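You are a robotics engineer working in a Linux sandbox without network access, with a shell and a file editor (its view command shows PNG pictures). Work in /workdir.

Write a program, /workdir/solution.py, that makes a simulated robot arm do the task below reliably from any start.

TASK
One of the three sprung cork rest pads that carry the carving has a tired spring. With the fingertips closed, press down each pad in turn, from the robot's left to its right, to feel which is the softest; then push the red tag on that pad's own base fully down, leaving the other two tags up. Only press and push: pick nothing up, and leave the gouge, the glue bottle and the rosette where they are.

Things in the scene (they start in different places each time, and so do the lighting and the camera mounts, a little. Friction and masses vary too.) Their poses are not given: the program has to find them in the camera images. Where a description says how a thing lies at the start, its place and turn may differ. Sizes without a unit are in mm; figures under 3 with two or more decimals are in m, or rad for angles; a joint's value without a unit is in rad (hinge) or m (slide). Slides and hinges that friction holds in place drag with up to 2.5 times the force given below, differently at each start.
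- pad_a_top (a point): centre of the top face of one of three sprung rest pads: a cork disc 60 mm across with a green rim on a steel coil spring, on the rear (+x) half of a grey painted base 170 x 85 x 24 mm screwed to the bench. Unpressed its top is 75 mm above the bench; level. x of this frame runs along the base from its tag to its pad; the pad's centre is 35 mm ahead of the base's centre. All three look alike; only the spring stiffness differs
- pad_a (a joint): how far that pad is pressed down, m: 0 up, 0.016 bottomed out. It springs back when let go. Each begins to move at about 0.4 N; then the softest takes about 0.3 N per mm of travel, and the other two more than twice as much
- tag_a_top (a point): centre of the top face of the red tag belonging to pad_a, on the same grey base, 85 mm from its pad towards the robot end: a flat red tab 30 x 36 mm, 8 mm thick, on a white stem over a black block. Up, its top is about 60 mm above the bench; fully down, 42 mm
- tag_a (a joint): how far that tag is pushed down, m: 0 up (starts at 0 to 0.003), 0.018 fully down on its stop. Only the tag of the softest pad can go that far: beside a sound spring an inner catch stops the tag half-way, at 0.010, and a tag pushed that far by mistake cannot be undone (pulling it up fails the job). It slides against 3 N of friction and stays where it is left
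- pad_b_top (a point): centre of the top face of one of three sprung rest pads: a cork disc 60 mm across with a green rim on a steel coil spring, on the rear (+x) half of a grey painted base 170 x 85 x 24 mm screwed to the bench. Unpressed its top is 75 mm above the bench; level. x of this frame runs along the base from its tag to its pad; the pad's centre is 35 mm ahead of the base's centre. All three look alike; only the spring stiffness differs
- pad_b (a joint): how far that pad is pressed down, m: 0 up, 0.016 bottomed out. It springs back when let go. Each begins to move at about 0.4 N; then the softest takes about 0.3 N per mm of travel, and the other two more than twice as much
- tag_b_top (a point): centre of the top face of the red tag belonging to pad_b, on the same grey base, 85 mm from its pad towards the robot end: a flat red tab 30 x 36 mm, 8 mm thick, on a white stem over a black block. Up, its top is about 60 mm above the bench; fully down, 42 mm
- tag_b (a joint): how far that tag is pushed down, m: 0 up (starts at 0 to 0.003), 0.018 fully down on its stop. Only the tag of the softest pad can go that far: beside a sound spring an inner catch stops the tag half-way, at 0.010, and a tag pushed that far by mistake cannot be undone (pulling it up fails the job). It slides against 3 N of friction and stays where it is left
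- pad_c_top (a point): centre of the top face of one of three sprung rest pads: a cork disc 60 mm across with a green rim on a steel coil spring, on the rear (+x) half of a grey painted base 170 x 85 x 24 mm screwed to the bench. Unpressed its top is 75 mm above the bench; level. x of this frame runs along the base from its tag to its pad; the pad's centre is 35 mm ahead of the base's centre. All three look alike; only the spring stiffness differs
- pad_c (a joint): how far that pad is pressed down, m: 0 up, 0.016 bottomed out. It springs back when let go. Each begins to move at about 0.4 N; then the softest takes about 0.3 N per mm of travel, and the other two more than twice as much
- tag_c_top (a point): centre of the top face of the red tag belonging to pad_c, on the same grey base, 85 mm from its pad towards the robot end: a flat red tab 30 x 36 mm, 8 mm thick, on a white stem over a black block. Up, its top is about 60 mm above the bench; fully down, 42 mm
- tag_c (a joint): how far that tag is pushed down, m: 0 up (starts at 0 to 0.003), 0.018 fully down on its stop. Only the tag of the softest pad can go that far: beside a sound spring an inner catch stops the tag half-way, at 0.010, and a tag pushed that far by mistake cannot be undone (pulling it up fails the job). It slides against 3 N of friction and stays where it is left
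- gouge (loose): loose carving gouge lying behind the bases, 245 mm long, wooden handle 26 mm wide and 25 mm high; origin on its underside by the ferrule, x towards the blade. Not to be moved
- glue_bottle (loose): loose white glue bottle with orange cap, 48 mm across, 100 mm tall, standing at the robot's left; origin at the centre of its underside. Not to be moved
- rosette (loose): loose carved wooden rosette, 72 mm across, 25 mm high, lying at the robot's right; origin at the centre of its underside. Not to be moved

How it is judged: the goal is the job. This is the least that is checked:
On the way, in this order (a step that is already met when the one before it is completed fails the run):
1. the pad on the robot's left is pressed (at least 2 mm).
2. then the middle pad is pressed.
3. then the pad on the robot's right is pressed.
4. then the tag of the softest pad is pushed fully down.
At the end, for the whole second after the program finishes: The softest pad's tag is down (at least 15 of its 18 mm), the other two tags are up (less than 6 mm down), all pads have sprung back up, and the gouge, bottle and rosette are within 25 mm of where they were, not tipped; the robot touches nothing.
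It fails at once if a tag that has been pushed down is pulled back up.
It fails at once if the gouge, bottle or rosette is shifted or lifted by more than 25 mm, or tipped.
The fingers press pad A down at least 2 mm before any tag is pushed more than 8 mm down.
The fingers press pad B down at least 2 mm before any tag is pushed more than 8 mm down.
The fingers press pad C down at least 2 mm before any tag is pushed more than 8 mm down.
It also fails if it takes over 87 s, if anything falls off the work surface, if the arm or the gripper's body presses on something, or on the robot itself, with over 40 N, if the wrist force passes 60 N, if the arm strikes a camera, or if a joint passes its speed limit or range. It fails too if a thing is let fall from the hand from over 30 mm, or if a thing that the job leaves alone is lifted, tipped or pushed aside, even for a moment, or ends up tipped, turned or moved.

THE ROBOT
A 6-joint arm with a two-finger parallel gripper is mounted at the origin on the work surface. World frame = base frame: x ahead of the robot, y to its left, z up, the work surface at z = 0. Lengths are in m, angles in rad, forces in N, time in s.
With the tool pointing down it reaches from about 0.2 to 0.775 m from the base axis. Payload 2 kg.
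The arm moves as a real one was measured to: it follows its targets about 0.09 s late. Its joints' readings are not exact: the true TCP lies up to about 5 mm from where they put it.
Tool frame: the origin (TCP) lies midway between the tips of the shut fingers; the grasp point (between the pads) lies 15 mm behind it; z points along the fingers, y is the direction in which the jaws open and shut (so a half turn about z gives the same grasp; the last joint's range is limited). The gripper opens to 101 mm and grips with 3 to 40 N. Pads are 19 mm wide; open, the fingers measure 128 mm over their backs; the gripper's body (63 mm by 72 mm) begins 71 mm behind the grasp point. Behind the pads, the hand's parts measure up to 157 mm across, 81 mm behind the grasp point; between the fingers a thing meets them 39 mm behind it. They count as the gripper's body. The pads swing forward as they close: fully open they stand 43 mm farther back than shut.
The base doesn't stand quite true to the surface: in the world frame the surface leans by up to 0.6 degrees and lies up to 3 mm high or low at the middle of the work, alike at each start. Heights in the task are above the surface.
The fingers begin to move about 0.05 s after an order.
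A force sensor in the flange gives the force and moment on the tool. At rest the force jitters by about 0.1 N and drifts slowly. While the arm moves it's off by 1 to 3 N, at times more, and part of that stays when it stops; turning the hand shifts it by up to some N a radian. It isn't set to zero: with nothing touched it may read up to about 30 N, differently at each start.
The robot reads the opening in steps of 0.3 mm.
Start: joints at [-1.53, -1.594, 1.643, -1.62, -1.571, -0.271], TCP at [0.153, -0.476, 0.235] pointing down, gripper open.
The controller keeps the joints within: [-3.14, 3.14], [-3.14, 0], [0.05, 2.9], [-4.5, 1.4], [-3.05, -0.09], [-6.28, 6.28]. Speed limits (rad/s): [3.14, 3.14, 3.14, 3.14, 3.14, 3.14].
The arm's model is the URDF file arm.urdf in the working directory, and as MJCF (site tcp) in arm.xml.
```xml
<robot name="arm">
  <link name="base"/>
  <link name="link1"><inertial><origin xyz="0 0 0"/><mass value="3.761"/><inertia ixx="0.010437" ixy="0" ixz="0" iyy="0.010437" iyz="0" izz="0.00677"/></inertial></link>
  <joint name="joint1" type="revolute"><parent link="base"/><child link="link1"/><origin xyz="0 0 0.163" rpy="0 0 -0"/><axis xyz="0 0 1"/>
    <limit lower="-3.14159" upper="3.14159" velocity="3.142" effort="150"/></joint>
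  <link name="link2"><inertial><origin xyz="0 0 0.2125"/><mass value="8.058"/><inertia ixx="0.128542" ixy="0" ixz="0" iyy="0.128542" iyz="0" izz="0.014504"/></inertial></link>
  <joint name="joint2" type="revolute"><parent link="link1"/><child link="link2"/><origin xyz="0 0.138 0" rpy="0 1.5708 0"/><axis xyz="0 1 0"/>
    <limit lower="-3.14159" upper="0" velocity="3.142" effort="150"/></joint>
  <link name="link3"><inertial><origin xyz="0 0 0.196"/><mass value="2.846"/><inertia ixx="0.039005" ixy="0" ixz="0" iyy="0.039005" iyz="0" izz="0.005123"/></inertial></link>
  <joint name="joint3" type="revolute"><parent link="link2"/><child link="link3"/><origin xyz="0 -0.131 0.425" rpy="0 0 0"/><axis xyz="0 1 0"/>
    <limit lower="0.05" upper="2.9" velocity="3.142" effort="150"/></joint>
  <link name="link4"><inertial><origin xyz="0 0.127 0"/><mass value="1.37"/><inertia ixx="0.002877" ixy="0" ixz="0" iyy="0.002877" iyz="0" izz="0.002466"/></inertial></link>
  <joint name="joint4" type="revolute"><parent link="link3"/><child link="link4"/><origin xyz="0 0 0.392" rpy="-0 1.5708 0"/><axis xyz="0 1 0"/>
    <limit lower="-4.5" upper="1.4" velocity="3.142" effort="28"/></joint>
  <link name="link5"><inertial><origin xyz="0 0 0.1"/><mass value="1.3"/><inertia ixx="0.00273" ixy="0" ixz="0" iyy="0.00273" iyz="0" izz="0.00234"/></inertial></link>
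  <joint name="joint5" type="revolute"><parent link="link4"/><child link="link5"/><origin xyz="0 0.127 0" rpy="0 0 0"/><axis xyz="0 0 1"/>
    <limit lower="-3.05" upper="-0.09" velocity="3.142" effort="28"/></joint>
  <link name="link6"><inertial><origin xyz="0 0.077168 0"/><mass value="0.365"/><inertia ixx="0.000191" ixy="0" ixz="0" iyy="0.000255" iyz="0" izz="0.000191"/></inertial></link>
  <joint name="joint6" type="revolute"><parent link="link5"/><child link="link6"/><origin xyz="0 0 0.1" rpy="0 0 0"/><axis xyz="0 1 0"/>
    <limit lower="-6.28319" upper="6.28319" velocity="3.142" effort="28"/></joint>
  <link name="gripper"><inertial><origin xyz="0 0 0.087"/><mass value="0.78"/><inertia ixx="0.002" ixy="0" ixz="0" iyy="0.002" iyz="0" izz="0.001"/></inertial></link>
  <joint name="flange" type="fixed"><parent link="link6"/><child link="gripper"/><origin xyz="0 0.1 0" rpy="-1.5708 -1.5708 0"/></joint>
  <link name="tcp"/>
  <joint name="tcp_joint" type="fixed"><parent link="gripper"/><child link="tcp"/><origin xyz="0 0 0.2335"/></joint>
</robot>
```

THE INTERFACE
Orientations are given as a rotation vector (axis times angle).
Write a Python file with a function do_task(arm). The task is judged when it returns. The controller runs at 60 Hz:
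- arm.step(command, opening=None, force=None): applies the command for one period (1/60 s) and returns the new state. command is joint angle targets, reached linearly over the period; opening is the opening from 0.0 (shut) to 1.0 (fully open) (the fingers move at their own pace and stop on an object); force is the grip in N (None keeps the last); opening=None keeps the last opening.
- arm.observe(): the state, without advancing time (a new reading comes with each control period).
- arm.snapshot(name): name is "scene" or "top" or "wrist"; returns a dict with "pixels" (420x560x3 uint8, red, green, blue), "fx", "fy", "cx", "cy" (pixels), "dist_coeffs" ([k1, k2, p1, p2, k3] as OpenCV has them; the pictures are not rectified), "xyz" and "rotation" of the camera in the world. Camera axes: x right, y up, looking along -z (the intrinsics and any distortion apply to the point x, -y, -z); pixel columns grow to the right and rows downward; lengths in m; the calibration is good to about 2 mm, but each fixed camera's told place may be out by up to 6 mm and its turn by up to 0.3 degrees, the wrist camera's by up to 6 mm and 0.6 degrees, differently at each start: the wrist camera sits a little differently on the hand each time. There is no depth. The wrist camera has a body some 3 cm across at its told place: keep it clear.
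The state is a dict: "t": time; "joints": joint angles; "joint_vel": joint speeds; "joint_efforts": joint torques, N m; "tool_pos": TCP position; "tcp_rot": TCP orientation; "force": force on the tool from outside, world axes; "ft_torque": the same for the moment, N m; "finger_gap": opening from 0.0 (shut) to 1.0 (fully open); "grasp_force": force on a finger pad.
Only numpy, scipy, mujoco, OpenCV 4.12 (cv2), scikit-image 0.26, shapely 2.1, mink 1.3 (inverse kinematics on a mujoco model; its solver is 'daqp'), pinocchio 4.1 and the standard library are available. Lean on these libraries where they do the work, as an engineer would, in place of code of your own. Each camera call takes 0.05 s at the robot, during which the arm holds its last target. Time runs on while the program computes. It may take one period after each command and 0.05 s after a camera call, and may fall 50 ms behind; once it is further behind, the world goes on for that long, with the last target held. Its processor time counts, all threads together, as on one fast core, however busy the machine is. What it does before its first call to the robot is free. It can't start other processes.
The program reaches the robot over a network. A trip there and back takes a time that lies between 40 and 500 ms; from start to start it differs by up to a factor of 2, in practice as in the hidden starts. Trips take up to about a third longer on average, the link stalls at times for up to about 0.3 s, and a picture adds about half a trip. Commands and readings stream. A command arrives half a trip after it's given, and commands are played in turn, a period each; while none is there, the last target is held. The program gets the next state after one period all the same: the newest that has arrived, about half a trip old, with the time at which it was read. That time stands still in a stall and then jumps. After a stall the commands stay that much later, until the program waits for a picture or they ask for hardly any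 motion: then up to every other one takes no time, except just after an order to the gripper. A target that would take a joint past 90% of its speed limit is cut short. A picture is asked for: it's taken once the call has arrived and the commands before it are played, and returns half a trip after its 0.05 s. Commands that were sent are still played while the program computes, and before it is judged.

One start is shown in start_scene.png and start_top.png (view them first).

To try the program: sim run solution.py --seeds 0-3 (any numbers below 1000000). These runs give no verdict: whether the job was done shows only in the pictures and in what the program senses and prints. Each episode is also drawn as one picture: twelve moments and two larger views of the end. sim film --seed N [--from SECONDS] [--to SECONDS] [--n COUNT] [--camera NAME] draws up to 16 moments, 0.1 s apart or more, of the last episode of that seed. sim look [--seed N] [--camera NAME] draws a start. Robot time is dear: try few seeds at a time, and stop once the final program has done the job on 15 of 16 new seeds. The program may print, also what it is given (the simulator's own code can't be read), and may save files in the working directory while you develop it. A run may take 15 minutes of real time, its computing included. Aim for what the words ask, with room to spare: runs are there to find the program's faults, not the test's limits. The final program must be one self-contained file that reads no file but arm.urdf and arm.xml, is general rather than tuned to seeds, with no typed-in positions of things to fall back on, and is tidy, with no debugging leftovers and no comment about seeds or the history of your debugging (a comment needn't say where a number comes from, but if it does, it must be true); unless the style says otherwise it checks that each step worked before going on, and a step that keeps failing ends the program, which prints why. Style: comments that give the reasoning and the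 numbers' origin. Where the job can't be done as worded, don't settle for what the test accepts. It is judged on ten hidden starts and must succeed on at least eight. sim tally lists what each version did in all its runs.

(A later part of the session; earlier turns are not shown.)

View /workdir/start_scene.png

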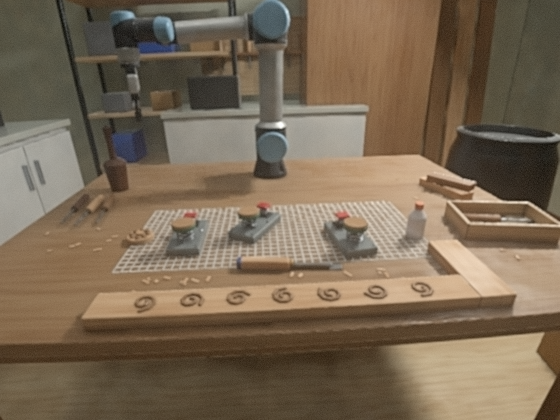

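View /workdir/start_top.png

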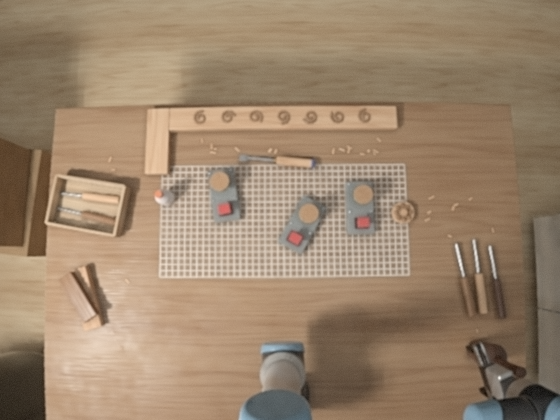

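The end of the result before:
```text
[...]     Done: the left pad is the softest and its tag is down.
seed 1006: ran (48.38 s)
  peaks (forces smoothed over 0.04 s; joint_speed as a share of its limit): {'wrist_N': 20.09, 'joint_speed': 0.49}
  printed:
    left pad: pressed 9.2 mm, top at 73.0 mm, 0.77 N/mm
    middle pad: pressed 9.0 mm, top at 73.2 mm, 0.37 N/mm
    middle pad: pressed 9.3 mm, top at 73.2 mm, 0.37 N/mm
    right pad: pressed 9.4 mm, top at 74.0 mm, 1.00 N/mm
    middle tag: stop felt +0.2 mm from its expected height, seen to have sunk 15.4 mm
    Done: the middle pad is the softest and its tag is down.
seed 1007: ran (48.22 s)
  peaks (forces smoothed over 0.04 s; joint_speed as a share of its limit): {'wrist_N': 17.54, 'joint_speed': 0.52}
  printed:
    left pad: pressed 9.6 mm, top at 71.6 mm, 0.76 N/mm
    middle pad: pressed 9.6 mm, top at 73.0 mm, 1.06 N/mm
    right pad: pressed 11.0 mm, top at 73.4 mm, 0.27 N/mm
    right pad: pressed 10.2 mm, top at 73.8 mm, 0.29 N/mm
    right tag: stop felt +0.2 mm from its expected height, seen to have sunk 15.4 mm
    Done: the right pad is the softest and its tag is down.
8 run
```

```bash
cd /workdir; sim tally; ls -t pics | head -12; ls dev/*.log; cat solution.py
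```

```text
version 1, dev/cap.py: 1 runs, on seeds 0; peak wrist force 0 N, highest fall 0 mm, largest shift of a thing to be left alone 0 mm
version 2, dev/e1.py: 2 runs, on seeds 0-1; peak wrist force 9 N, highest fall 0 mm, largest shift of a thing to be left alone 0 mm
version 3, solution.py: 4 runs, on seeds 2-5; peak wrist force 20 N, highest fall 0 mm, largest shift of a thing to be left alone 0 mm
version 4, dev/e2.py: 2 runs, on seeds 2,5; peak wrist force 20 N, highest fall 0 mm, largest shift of a thing to be left alone 0 mm
version 5, solution.py: 4 runs, on seeds 100-103; peak wrist force 25 N, highest fall 0 mm, largest shift of a thing to be left alone 0 mm
version 6, solution.py: 2 runs, on seeds 102,213; peak wrist force 22 N, highest fall 0 mm, largest shift of a thing to be left alone 0 mm
version 7, solution.py as it stands: 8 runs, on seeds 1000-1007; peak wrist force 22 N, highest fall 0 mm, largest shift of a thing to be left alone 0 mm
film_23_1007.png
film_23_1006.png
film_23_1005.png
film_23_1004.png
film_23_1003.png
film_23_1002.png
film_23_1001.png
film_23_1000.png
film_15_213.png
film_14_102.png
film_13_103.png
film_13_102.png
dev/a.log
"""Find the rest pad with the tired spring by feel, and push its tag down.

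1. The top camera finds the three red tags and the cork pad that goes with each.
2. The shut fingertips press the pads from left to right. A spring law fitted to force
   against height gives each pad's stiffness and the height of its top.
3. The wrist camera centres the hand over the softest pad's tag, which is pushed until its
   stop is felt. A second picture confirms that it stayed down.

Lengths are in m, forces in N, times in s.
"""
from dataclasses import dataclass, field

import cv2
import mink
import mujoco
import numpy as np
from scipy.spatial.transform import Rotation
from scipy.stats import binned_statistic
from skimage.measure import label, regionprops

# From the task description.
RATE = 60
REACH = 0.775
PAD_TOP = 0.075
PAD_RADIUS = 0.030
PAD_PRELOAD = 0.4
SOFT_RATE = 300.0           # N/m; a sound spring has more than twice this
TAG_TOP = 0.0585            # 60 mm, less the mean of the 0 to 3 mm that a tag starts down
TAG_STOP = 0.042
TAG_AREA = 0.030 * 0.036
TAG_TO_PAD = 0.085
HEIGHT_DOUBT = 0.012        # bench height 3 mm + its lean 4 mm + joint readings 5 mm

# Fingers down, wrist camera on the far side: from there it sees a tag below the fingertips.
HAND_DOWN = mink.SO3.from_x_radians(np.pi)
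TRAVEL_HEIGHT = 0.135       # clears the 100 mm bottle, the tallest thing near the bases

PRESS_DEPTH = 0.010         # long enough for a good slope, 6 mm short of bottoming out
FREE_TRAVEL = 0.008         # above a pad; it shows the fit the sensor's offset
PRESS_SPEED = 0.008         # at this speed the force reading was seen to wander about 0.5 N
CONTACT_FORCE = 1.8         # well over that wander; the softest pad gives it 5 mm down
FIRM_FORCE = 12.0           # over a tag's worst friction (7.5 N) plus the sensor's error (3 N)
CLEAR_RATIO = 1.45          # sound springs are over twice as stiff: about halfway, as a ratio
TRIES = 2


class Failure(Exception):
    """A step did not work, so the job cannot go on."""


@dataclass
class Base:
    """One base with its pad and tag."""
    tag: np.ndarray                             # x, y
    pad: np.ndarray                             # x, y
    name: str = ""
    top: float = PAD_TOP                        # TCP height on touching the pad, once felt
    stiffness: float = np.nan                   # N/m, once felt
    strokes: list = field(default_factory=list)  # the force traces of all its presses

    def height(self, above_bench):
        """TCP height of a level on this base. The felt pad top cancels bench and arm errors."""
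        return self.top - PAD_TOP + above_bench


# ---------------------------------------------------------------- seeing

class View:
    """A picture with its camera's calibration."""

    def __init__(self, shot):
        self.matrix = np.array([[shot["fx"], 0, shot["cx"]], [0, shot["fy"], shot["cy"]], [0, 0, 1]])
        self.distortion = np.asarray(shot["dist_coeffs"], float)
        self.xyz = np.asarray(shot["xyz"], float)
        self.axes = Rotation.from_rotvec(shot["rotation"]).as_matrix() @ np.diag([1, -1, -1])
        r, g, b = cv2.split(cv2.GaussianBlur(shot["pixels"].astype(np.float32), (0, 0), 0.7))
        brightness = r + g + b + 30             # the constant damps noise in dark pixels
        # In wood, cork and orange, green lies about midway between red and blue; not so in red.
        self.redness = (r - 2 * g + b) / brightness
        self.redness -= np.median(self.redness[::4, ::4])   # removes the light's tint
        self.warmth = (r - b) / brightness

    def to_plane(self, pixels, z):
        """World x, y at which the pixels' rays meet the level z."""
        flat = cv2.undistortPoints(pixels.astype(float), self.matrix, self.distortion)
        rays = cv2.convertPointsToHomogeneous(flat)[:, 0] @ self.axes.T
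        return self.xyz[:2] + rays[:, :2] * (z - self.xyz[2]) / rays[:, 2:]

    def warmth_at(self, xy, z):
        """Warmth of the colour seen at the world points xy (..., 2) on the level z."""
        points = (np.insert(xy.reshape(-1, 2), 2, z, axis=1) - self.xyz) @ self.axes
        pixels = cv2.projectPoints(points, np.zeros(3), np.zeros(3), self.matrix, self.distortion)[0]
        values = cv2.remap(self.warmth, pixels.astype(np.float32), None, cv2.INTER_LINEAR)
        return values.reshape(xy.shape[:-1])


def circle(radius, count):
    angles = np.linspace(0, 2 * np.pi, count, endpoint=False)
    return radius * np.c_[np.cos(angles), np.sin(angles)]


def find_tags(view, z):
    """Centres of the red patches that would have a tag's area at the level z, reddest first."""
    # Glare washes tags out: their peak redness was seen to range from 0.13 to 0.28. So patches
    # are picked up at a low level, and each is then outlined at half its own peak.
    patches = regionprops(label(view.redness > 0.04), view.redness)
    centres = []
    for patch in sorted(patches, key=lambda patch: -patch.intensity_max):
        if patch.intensity_max < 0.07:
            break
        mask = (patch.image_intensity > patch.intensity_max / 2).astype(np.uint8)
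        outlines, _ = cv2.findContours(mask, cv2.RETR_EXTERNAL, cv2.CHAIN_APPROX_NONE,
                                       offset=(patch.bbox[1], patch.bbox[0]))
        moments = cv2.moments(view.to_plane(max(outlines, key=len), z).astype(np.float32))
        if 0.6 < moments["m00"] / TAG_AREA < 1.7:           # wide: blur changes a small patch a lot
            centres.append(np.array([moments["m10"], moments["m01"]]) / moments["m00"])
    return centres


def find_pad(view, tag):
    """The place 85 mm beyond a tag that looks most like a cork disc on grey, and its contrast."""
    offsets = circle(TAG_TO_PAD, 180)
    centres = tag + offsets[offsets[:, 0] > 0]
    inside = view.warmth_at(centres[:, None] + circle(0.7 * PAD_RADIUS, 24), PAD_TOP)
    outside = view.warmth_at(centres[:, None] + circle(1.25 * PAD_RADIUS, 24), PAD_TOP)
    contrast = (inside - outside).mean(axis=1)
    return centres[contrast.argmax()], contrast.max()


def find_bases(robot):
    """The three bases, from the robot's left to its right."""
    for _ in range(TRIES):
        view = robot.look("top")
        bases = []
        for tag in find_tags(view, TAG_TOP):
            pad, contrast = find_pad(view, tag)
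            if contrast > 0.035 and np.linalg.norm(tag) < REACH:    # real pads show about 0.09
                bases.append(Base(tag, pad))
        if len(bases) >= 3:
            bases = sorted(bases[:3], key=lambda base: -base.pad[1])
            for base, name in zip(bases, ("left", "middle", "right")):
                base.name = name
            return bases
    raise Failure(f"the top camera shows {len(bases)} bases instead of three")


def locate_tag(robot, base):
    """The wrist view, and where the base's tag lies in it if taken to be at its up level."""
    for _ in range(TRIES):
        view = robot.look("wrist")
        for centre in find_tags(view, base.height(TAG_TOP)):
            if np.linalg.norm(centre - base.tag) < 0.04:    # under half a base's width
                return view, centre
    raise Failure(f"the wrist camera does not show the {base.name} tag")


# ---------------------------------------------------------------- moving

class Robot:
    """Straight moves and force-watched strokes of the TCP."""

    def __init__(self, arm):
        self.config = mink.Configuration(mujoco.MjModel.from_xml_path("arm.xml"))
        self.task = mink.FrameTask("tcp", "site", position_cost=1.0, orientation_cost=1.0)
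        self.arm = arm
        self.state = arm.observe()
        self.config.update(np.array(self.state["joints"]))
        pose = self.config.get_transform_frame_to_world("tcp", "site")
        self.target, self.turn = pose.translation(), pose.rotation()

    @property
    def z(self):
        """Height of the TCP in the newest reading."""
        return self.state["tool_pos"][2]

    def step(self, opening=None):
        self.state = self.arm.step(self.config.q, opening)

    def command(self, target, turn):
        """Aim the TCP at a pose for one period."""
        self.task.set_target(mink.SE3.from_rotation_and_translation(turn, target))
        joints = self.config.q
        for _ in range(20):
            if np.linalg.norm(self.task.compute_error(self.config)) < 1e-6:
                self.target, self.turn = target, turn
                self.step()
                return
            change = mink.solve_ik(self.config, [self.task], 1.0, "daqp", damping=1e-9)
            self.config.integrate_inplace(change, 1.0)
        self.config.update(joints)
        raise Failure(f"the arm cannot reach {target.round(3)}")

    def move(self, xy, z, turn=None):
        """Move in a straight line with a minimum-jerk profile."""
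        start, start_turn = self.target, self.turn
        shift = np.append(xy, z) - start
        twist = np.zeros(3) if turn is None else turn.minus(start_turn)
        length = np.linalg.norm(shift)
        # Mean speeds of at most 0.3 m/s and 0.6 rad/s; the root keeps acceleration under 1 m/s^2.
        seconds = max(length / 0.3, np.linalg.norm(twist) / 0.6, np.sqrt(6 * length))
        for u in np.linspace(0, 1, int(seconds * RATE) + 2)[1:]:
            share = u ** 3 * (10 - 15 * u + 6 * u ** 2)
            self.command(start + share * shift, start_turn.plus(share * twist))

    def rise(self):
        self.move(self.target[:2], max(self.target[2], TRAVEL_HEIGHT))

    def settle(self):
        """Wait until the readings, which come late, show the arm at its target."""
        for _ in range(3 * RATE):
            self.step()
            if np.linalg.norm(self.state["tool_pos"] - self.target) < 0.0003:
                return
        raise Failure("the arm did not arrive at its target")

    def look(self, camera):
        self.settle()
        return View(self.arm.snapshot(camera))

    def rest_force(self):
        """The vertical force reading with nothing touched; the sensor is not zeroed."""
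        self.settle()
        readings = []
        for _ in range(10):
            self.step()
            readings.append(self.state["force"][2])
        return np.mean(readings)

    def descend(self, floor, speed, lead):
        """Go straight down until the target is at floor, yielding (height, force) each period.

        The target stays within lead of the newest reported height. The arm was measured to
        push 12 to 20 N for each mm that it is held back, so lead bounds both the overshoot
        and the force, however late the readings are.
        """
        waited = 0
        while self.target[2] > floor:
            z = min(self.target[2], max(floor, self.target[2] - speed / RATE, self.z - lead))
            waited = waited + 1 if self.target[2] - z < 0.25 * speed / RATE else 0
            if waited > 2 * RATE:
                raise Failure("the hand is held up on its way down")
            self.command(np.append(self.target[:2], z), self.turn)
            yield self.z, self.state["force"][2]

    def ascend(self, ceiling, speed):
        """Go straight up until the readings pass ceiling, yielding (height, force) each period."""
        while self.z < ceiling:
            if self.target[2] > ceiling + 2 * speed:
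                raise Failure("the hand lags 2 s behind on its way up")
            self.command(self.target + [0, 0, speed / RATE], self.turn)
            yield self.z, self.state["force"][2]


def shut_and_approach(robot, base):
    """Bring the shut fingers from the start pose to a place high above the base's pad."""
    # Rise first: a mallet stands near the start pose, and the fingers lengthen as they shut.
    robot.move(robot.target[:2], robot.target[2] + 0.06)
    robot.step(opening=0.0)
    robot.move(base.pad, TRAVEL_HEIGHT + 0.08, HAND_DOWN)
    if robot.state["finger_gap"] > 0.02:
        raise Failure("the fingers did not shut")


# ---------------------------------------------------------------- feeling the pads

def recent_force(trace):
    """The newest force in a list of (height, force), free of single spikes."""
    return np.median([force for _, force in trace[-5:]])


def fit_spring(strokes):
    """Fit force = offset + (preload + slope * depth, once in contact); return top and slope.

    Each stroke has its own offset, since the sensor's error depends on the way the arm moves.
    The model is linear for a given top, so every likely top is tried and the best one kept.
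    """
    tops = PAD_TOP + np.arange(-HEIGHT_DOUBT, HEIGHT_DOUBT, 0.0002)
    depths, forces = [], []
    for stroke in strokes:
        # Averaging by height keeps pauses and repeated readings from outweighing the rest.
        z, force = np.transpose(stroke)
        z, force = binned_statistic(z, [z, force], bins=int(np.ptp(z) / 0.0003) + 1).statistic
        z, force = z[np.isfinite(z)], force[np.isfinite(z)]
        depth = np.maximum(tops[:, None] - z, 0)
        force = force - PAD_PRELOAD * (depth > 0)
        depths.append(depth - depth.mean(axis=1, keepdims=True))
        forces.append(force - force.mean(axis=1, keepdims=True))
    depth, force = np.hstack(depths), np.hstack(forces)
    slopes = np.maximum((depth * force).sum(axis=1), 0) / ((depth ** 2).sum(axis=1) + 1e-12)
    best = ((force - slopes[:, None] * depth) ** 2).sum(axis=1).argmin()
    return tops[best], slopes[best]


def press_in(robot, base):
    """Go down until the pad is PRESS_DEPTH in or pushes back firmly; return the trace."""
    zero = robot.rest_force()
    trace = []
    for z, force in robot.descend(PAD_TOP - HEIGHT_DOUBT - PRESS_DEPTH, PRESS_SPEED, lead=0.004):
        trace.append((z, force))
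        if base.strokes:
            top, top_known = base.top, True
        else:
            top, slope = fit_spring([trace])
            top_known = PAD_PRELOAD + slope * (top - z) > CONTACT_FORCE
        deep_enough = top_known and top - robot.target[2] > PRESS_DEPTH
        if deep_enough or recent_force(trace) - zero > FIRM_FORCE:
            break
    return trace


def press(robot, base):
    """Press the pad under the fingers and let it up again; update its stiffness and height."""
    for _ in range(TRIES):
        start = base.top + FREE_TRAVEL if base.strokes else PAD_TOP + HEIGHT_DOUBT + 0.002
        robot.move(base.pad, start)
        trace = press_in(robot, base)
        trace += robot.ascend(robot.target[2] + PRESS_DEPTH + FREE_TRAVEL, PRESS_SPEED)
        lowest = np.argmin([z for z, _ in trace])
        down, up = trace[:lowest + 1], trace[lowest:]
        depth = fit_spring([down, up])[0] - trace[lowest][0]
        # It must have gone well in, and have pushed back like a spring on the way up,
        # which shows that it followed the fingers.
        if depth > 0.005 and fit_spring([up])[1] > SOFT_RATE / 2:
            base.strokes += [down, up]
            base.top, base.stiffness = fit_spring(base.strokes)
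            print(f"{base.name} pad: pressed {depth * 1000:.1f} mm, "
                  f"top at {base.top * 1000:.1f} mm, {base.stiffness / 1000:.2f} N/mm")
            return
    raise Failure(f"no spring was felt under the {base.name} pad")


def feel_pad(robot, base):
    robot.move(base.pad, TRAVEL_HEIGHT)
    press(robot, base)
    if base.stiffness < 2 * SOFT_RATE:
        press(robot, base)      # the sensor's wander matters most on a weak spring, so average
    robot.rise()


def find_softest(robot, bases):
    """Feel the pads in order. A wrong tag cannot be undone, so the answer must be clear."""
    for _ in range(TRIES):
        for base in bases:
            feel_pad(robot, base)
        softest, second, _ = sorted(bases, key=lambda base: base.stiffness)
        if second.stiffness > CLEAR_RATIO * softest.stiffness:
            return softest
    raise Failure("no pad is clearly softer than the other two")


# ---------------------------------------------------------------- pushing the tag

def push_to_stop(robot, stop):
    """Push down to a firm resistance expected near the height stop; return where it was met."""
    zero = robot.rest_force()
    trace = []
    # Briskly for most of the way, then creeping, so as to meet the hard stop gently.
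    for floor, speed, lead in ((stop + 0.003, 0.006, 0.002), (stop - 0.006, 0.0012, 0.0015)):
        for sample in robot.descend(floor, speed, lead):
            trace.append(sample)
            if recent_force(trace) - zero > FIRM_FORCE:
                return robot.z
    raise Failure("the tag's stop was not felt")


def tag_drop(robot, base):
    """How far the tag has sunk since it was located, from its parallax in the slanted view."""
    view, apparent = locate_tag(robot, base)
    camera = view.xyz[:2]
    stretch = np.linalg.norm(base.tag - camera) / np.linalg.norm(apparent - camera)
    return (stretch - 1) * (view.xyz[2] - base.height(TAG_TOP))


def push_tag(robot, base):
    """Push the base's tag onto its stop, and check by feel and by sight that it is there."""
    # Both pictures are taken from one place, so that the camera's errors cancel. It lies a
    # little short of the tag, so that the fingertips do not hide its near edge.
    viewpoint = base.tag - [0.012, 0]
    robot.move(viewpoint, TRAVEL_HEIGHT)
    _, base.tag = locate_tag(robot, base)
    stop = base.height(TAG_STOP)
    for _ in range(TRIES):
        robot.move(base.tag, base.height(TAG_TOP) + 0.006)
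        short = push_to_stop(robot, stop) - stop
        robot.rise()
        robot.move(viewpoint, TRAVEL_HEIGHT)
        drop = tag_drop(robot, base)
        print(f"{base.name} tag: stop felt {short * 1000:+.1f} mm from its expected height, "
              f"seen to have sunk {drop * 1000:.1f} mm")
        # The catch is 8 mm above the stop and allows 7 to 10 mm of travel instead of 15 to 18;
        # both limits lie between the two cases.
        if short < 0.004 and drop > 0.012:
            return
    raise Failure(f"the {base.name} tag did not go fully down")


def do_task(arm):
    robot = Robot(arm)
    try:
        bases = find_bases(robot)
        shut_and_approach(robot, bases[0])
        softest = find_softest(robot, bases)
        push_tag(robot, softest)
        print(f"Done: the {softest.name} pad is the softest and its tag is down.")
    except Failure as reason:
        print(f"Stopped: {reason}.")
        robot.rise()
```

```bash
cd /workdir; sim run solution.py --seeds 1008-1015 | tee dev/b.log | grep -v drawn; sim tally | tail -1; python3 -c "
import cv2,glob,numpy as np
T=[cv2.resize(cv2.imread(glob.glob(f'pics/film_*_{s}.png')[0])[675:,:600],(440,330),interpolation=cv2.INTER_AREA) for s in range(1000,1016)]
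cv2.imwrite('m.png',np.vstack([np.hstack(T[i:i+4]) for i in range(0,16,4)]))"
```

View /workdir/m.png

```text
seed 1008: ran (47.72 s)
  peaks (forces smoothed over 0.04 s; joint_speed as a share of its limit): {'wrist_N': 19.38, 'joint_speed': 0.59}
  printed:
    left pad: pressed 9.0 mm, top at 72.8 mm, 0.67 N/mm
    middle pad: pressed 9.2 mm, top at 73.6 mm, 1.05 N/mm
    right pad: pressed 9.1 mm, top at 74.0 mm, 0.37 N/mm
    right pad: pressed 10.3 mm, top at 74.4 mm, 0.37 N/mm
    right tag: stop felt +0.2 mm from its expected height, seen to have sunk 14.9 mm
    Done: the right pad is the softest and its tag is down.
seed 1009: ran (48.0 s)
  peaks (forces smoothed over 0.04 s; joint_speed as a share of its limit): {'wrist_N': 17.8, 'joint_speed': 0.45}
  printed:
    left pad: pressed 9.8 mm, top at 72.2 mm, 0.37 N/mm
    left pad: pressed 10.3 mm, top at 72.4 mm, 0.34 N/mm
    middle pad: pressed 8.9 mm, top at 72.6 mm, 1.03 N/mm
    right pad: pressed 9.1 mm, top at 73.4 mm, 0.75 N/mm
    left tag: stop felt -0.0 mm from its expected height, seen to have sunk 16.5 mm
    Done: the left pad is the softest and its tag is down.
seed 1010: ran (50.63 s)
  peaks (forces smoothed over 0.04 s; joint_speed as a share of its limit): {'wrist_N': 19.94, 'joint_speed': 0.52}
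  printed:
    left pad: pressed 8.0 mm, top at 72.0 mm, 0.33 N/mm
    left pad: pressed 8.5 mm, top at 71.6 mm, 0.34 N/mm
    middle pad: pressed 9.6 mm, top at 72.6 mm, 1.05 N/mm
    right pad: pressed 9.8 mm, top at 74.8 mm, 0.76 N/mm
    left tag: stop felt +0.8 mm from its expected height, seen to have sunk 15.2 mm
    Done: the left pad is the softest and its tag is down.
seed 1011: ran (46.77 s)
  peaks (forces smoothed over 0.04 s; joint_speed as a share of its limit): {'wrist_N': 18.09, 'joint_speed': 0.49}
  printed:
    left pad: pressed 9.2 mm, top at 72.6 mm, 0.77 N/mm
    middle pad: pressed 9.3 mm, top at 73.6 mm, 1.02 N/mm
    right pad: pressed 10.2 mm, top at 74.0 mm, 0.30 N/mm
    right pad: pressed 9.1 mm, top at 73.4 mm, 0.33 N/mm
    right tag: stop felt +0.2 mm from its expected height, seen to have sunk 17.9 mm
    Done: the right pad is the softest and its tag is down.
seed 1012: ran (48.08 s)
  peaks (forces smoothed over 0.04 s; joint_speed as a share of its limit): {'wrist_N': 17.92, 'joint_speed': 0.55}
  printed:
    left pad: pressed 9.4 mm, top at 72.2 mm, 0.74 N/mm
    middle pad: pressed 9.4 mm, top at 72.8 mm, 0.38 N/mm
    middle pad: pressed 9.4 mm, top at 72.6 mm, 0.37 N/mm
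    right pad: pressed 9.3 mm, top at 73.8 mm, 1.01 N/mm
    middle tag: stop felt +0.4 mm from its expected height, seen to have sunk 16.3 mm
    Done: the middle pad is the softest and its tag is down.
seed 1013: ran (50.51 s)
  peaks (forces smoothed over 0.04 s; joint_speed as a share of its limit): {'wrist_N': 21.33, 'joint_speed': 0.52}
  printed:
    left pad: pressed 9.5 mm, top at 74.2 mm, 0.26 N/mm
    left pad: pressed 7.9 mm, top at 72.4 mm, 0.32 N/mm
    middle pad: pressed 9.3 mm, top at 73.8 mm, 0.72 N/mm
    right pad: pressed 8.8 mm, top at 73.4 mm, 1.02 N/mm
    left tag: stop felt +0.4 mm from its expected height, seen to have sunk 15.0 mm
    Done: the left pad is the softest and its tag is down.
seed 1014: ran (49.3 s)
  peaks (forces smoothed over 0.04 s; joint_speed as a share of its limit): {'wrist_N': 19.09, 'joint_speed': 0.49}
  printed:
    left pad: pressed 9.4 mm, top at 72.0 mm, 0.75 N/mm
    middle pad: pressed 9.8 mm, top at 72.6 mm, 0.33 N/mm
    middle pad: pressed 10.6 mm, top at 72.8 mm, 0.34 N/mm
    right pad: pressed 8.7 mm, top at 72.6 mm, 1.06 N/mm
    middle tag: stop felt -0.0 mm from its expected height, seen to have sunk 16.6 mm
    Done: the middle pad is the softest and its tag is down.
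seed 1015: ran (47.38 s)
  peaks (forces smoothed over 0.04 s; joint_speed as a share of its limit): {'wrist_N': 17.72, 'joint_speed': 0.52}
  printed:
    left pad: pressed 10.5 mm, top at 71.6 mm, 0.27 N/mm
    left pad: pressed 10.1 mm, top at 71.4 mm, 0.31 N/mm
    middle pad: pressed 9.4 mm, top at 72.8 mm, 0.77 N/mm
    right pad: pressed 9.0 mm, top at 73.2 mm, 1.02 N/mm
    left tag: stop felt +0.9 mm from its expected height, seen to have sunk 15.4 mm
    Done: the left pad is the softest and its tag is down.
8 run
version 7, solution.py as it stands: 16 runs, on seeds 1000-1015; peak wrist force 22 N, highest fall 0 mm, largest shift of a thing to be left alone 0 mm
```

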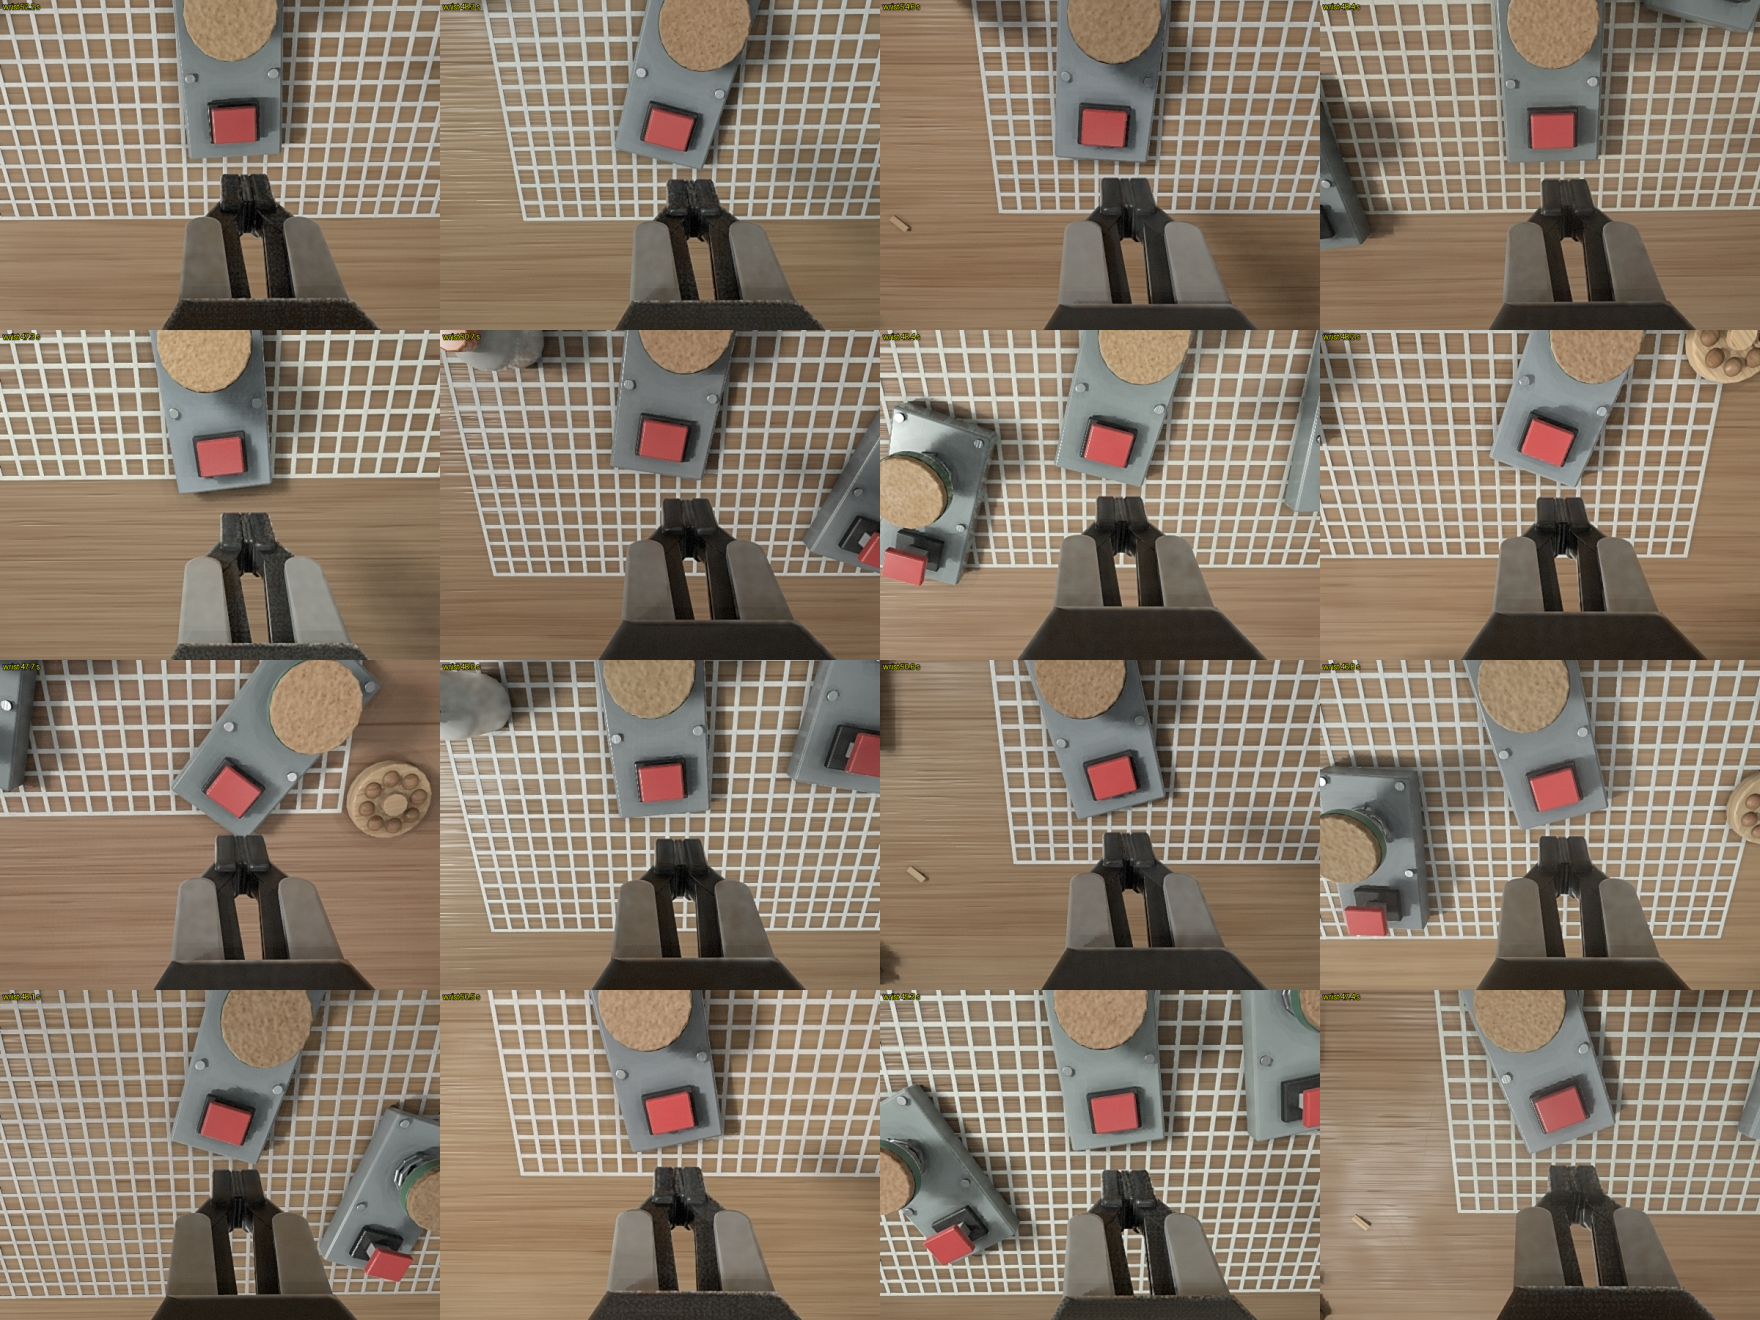

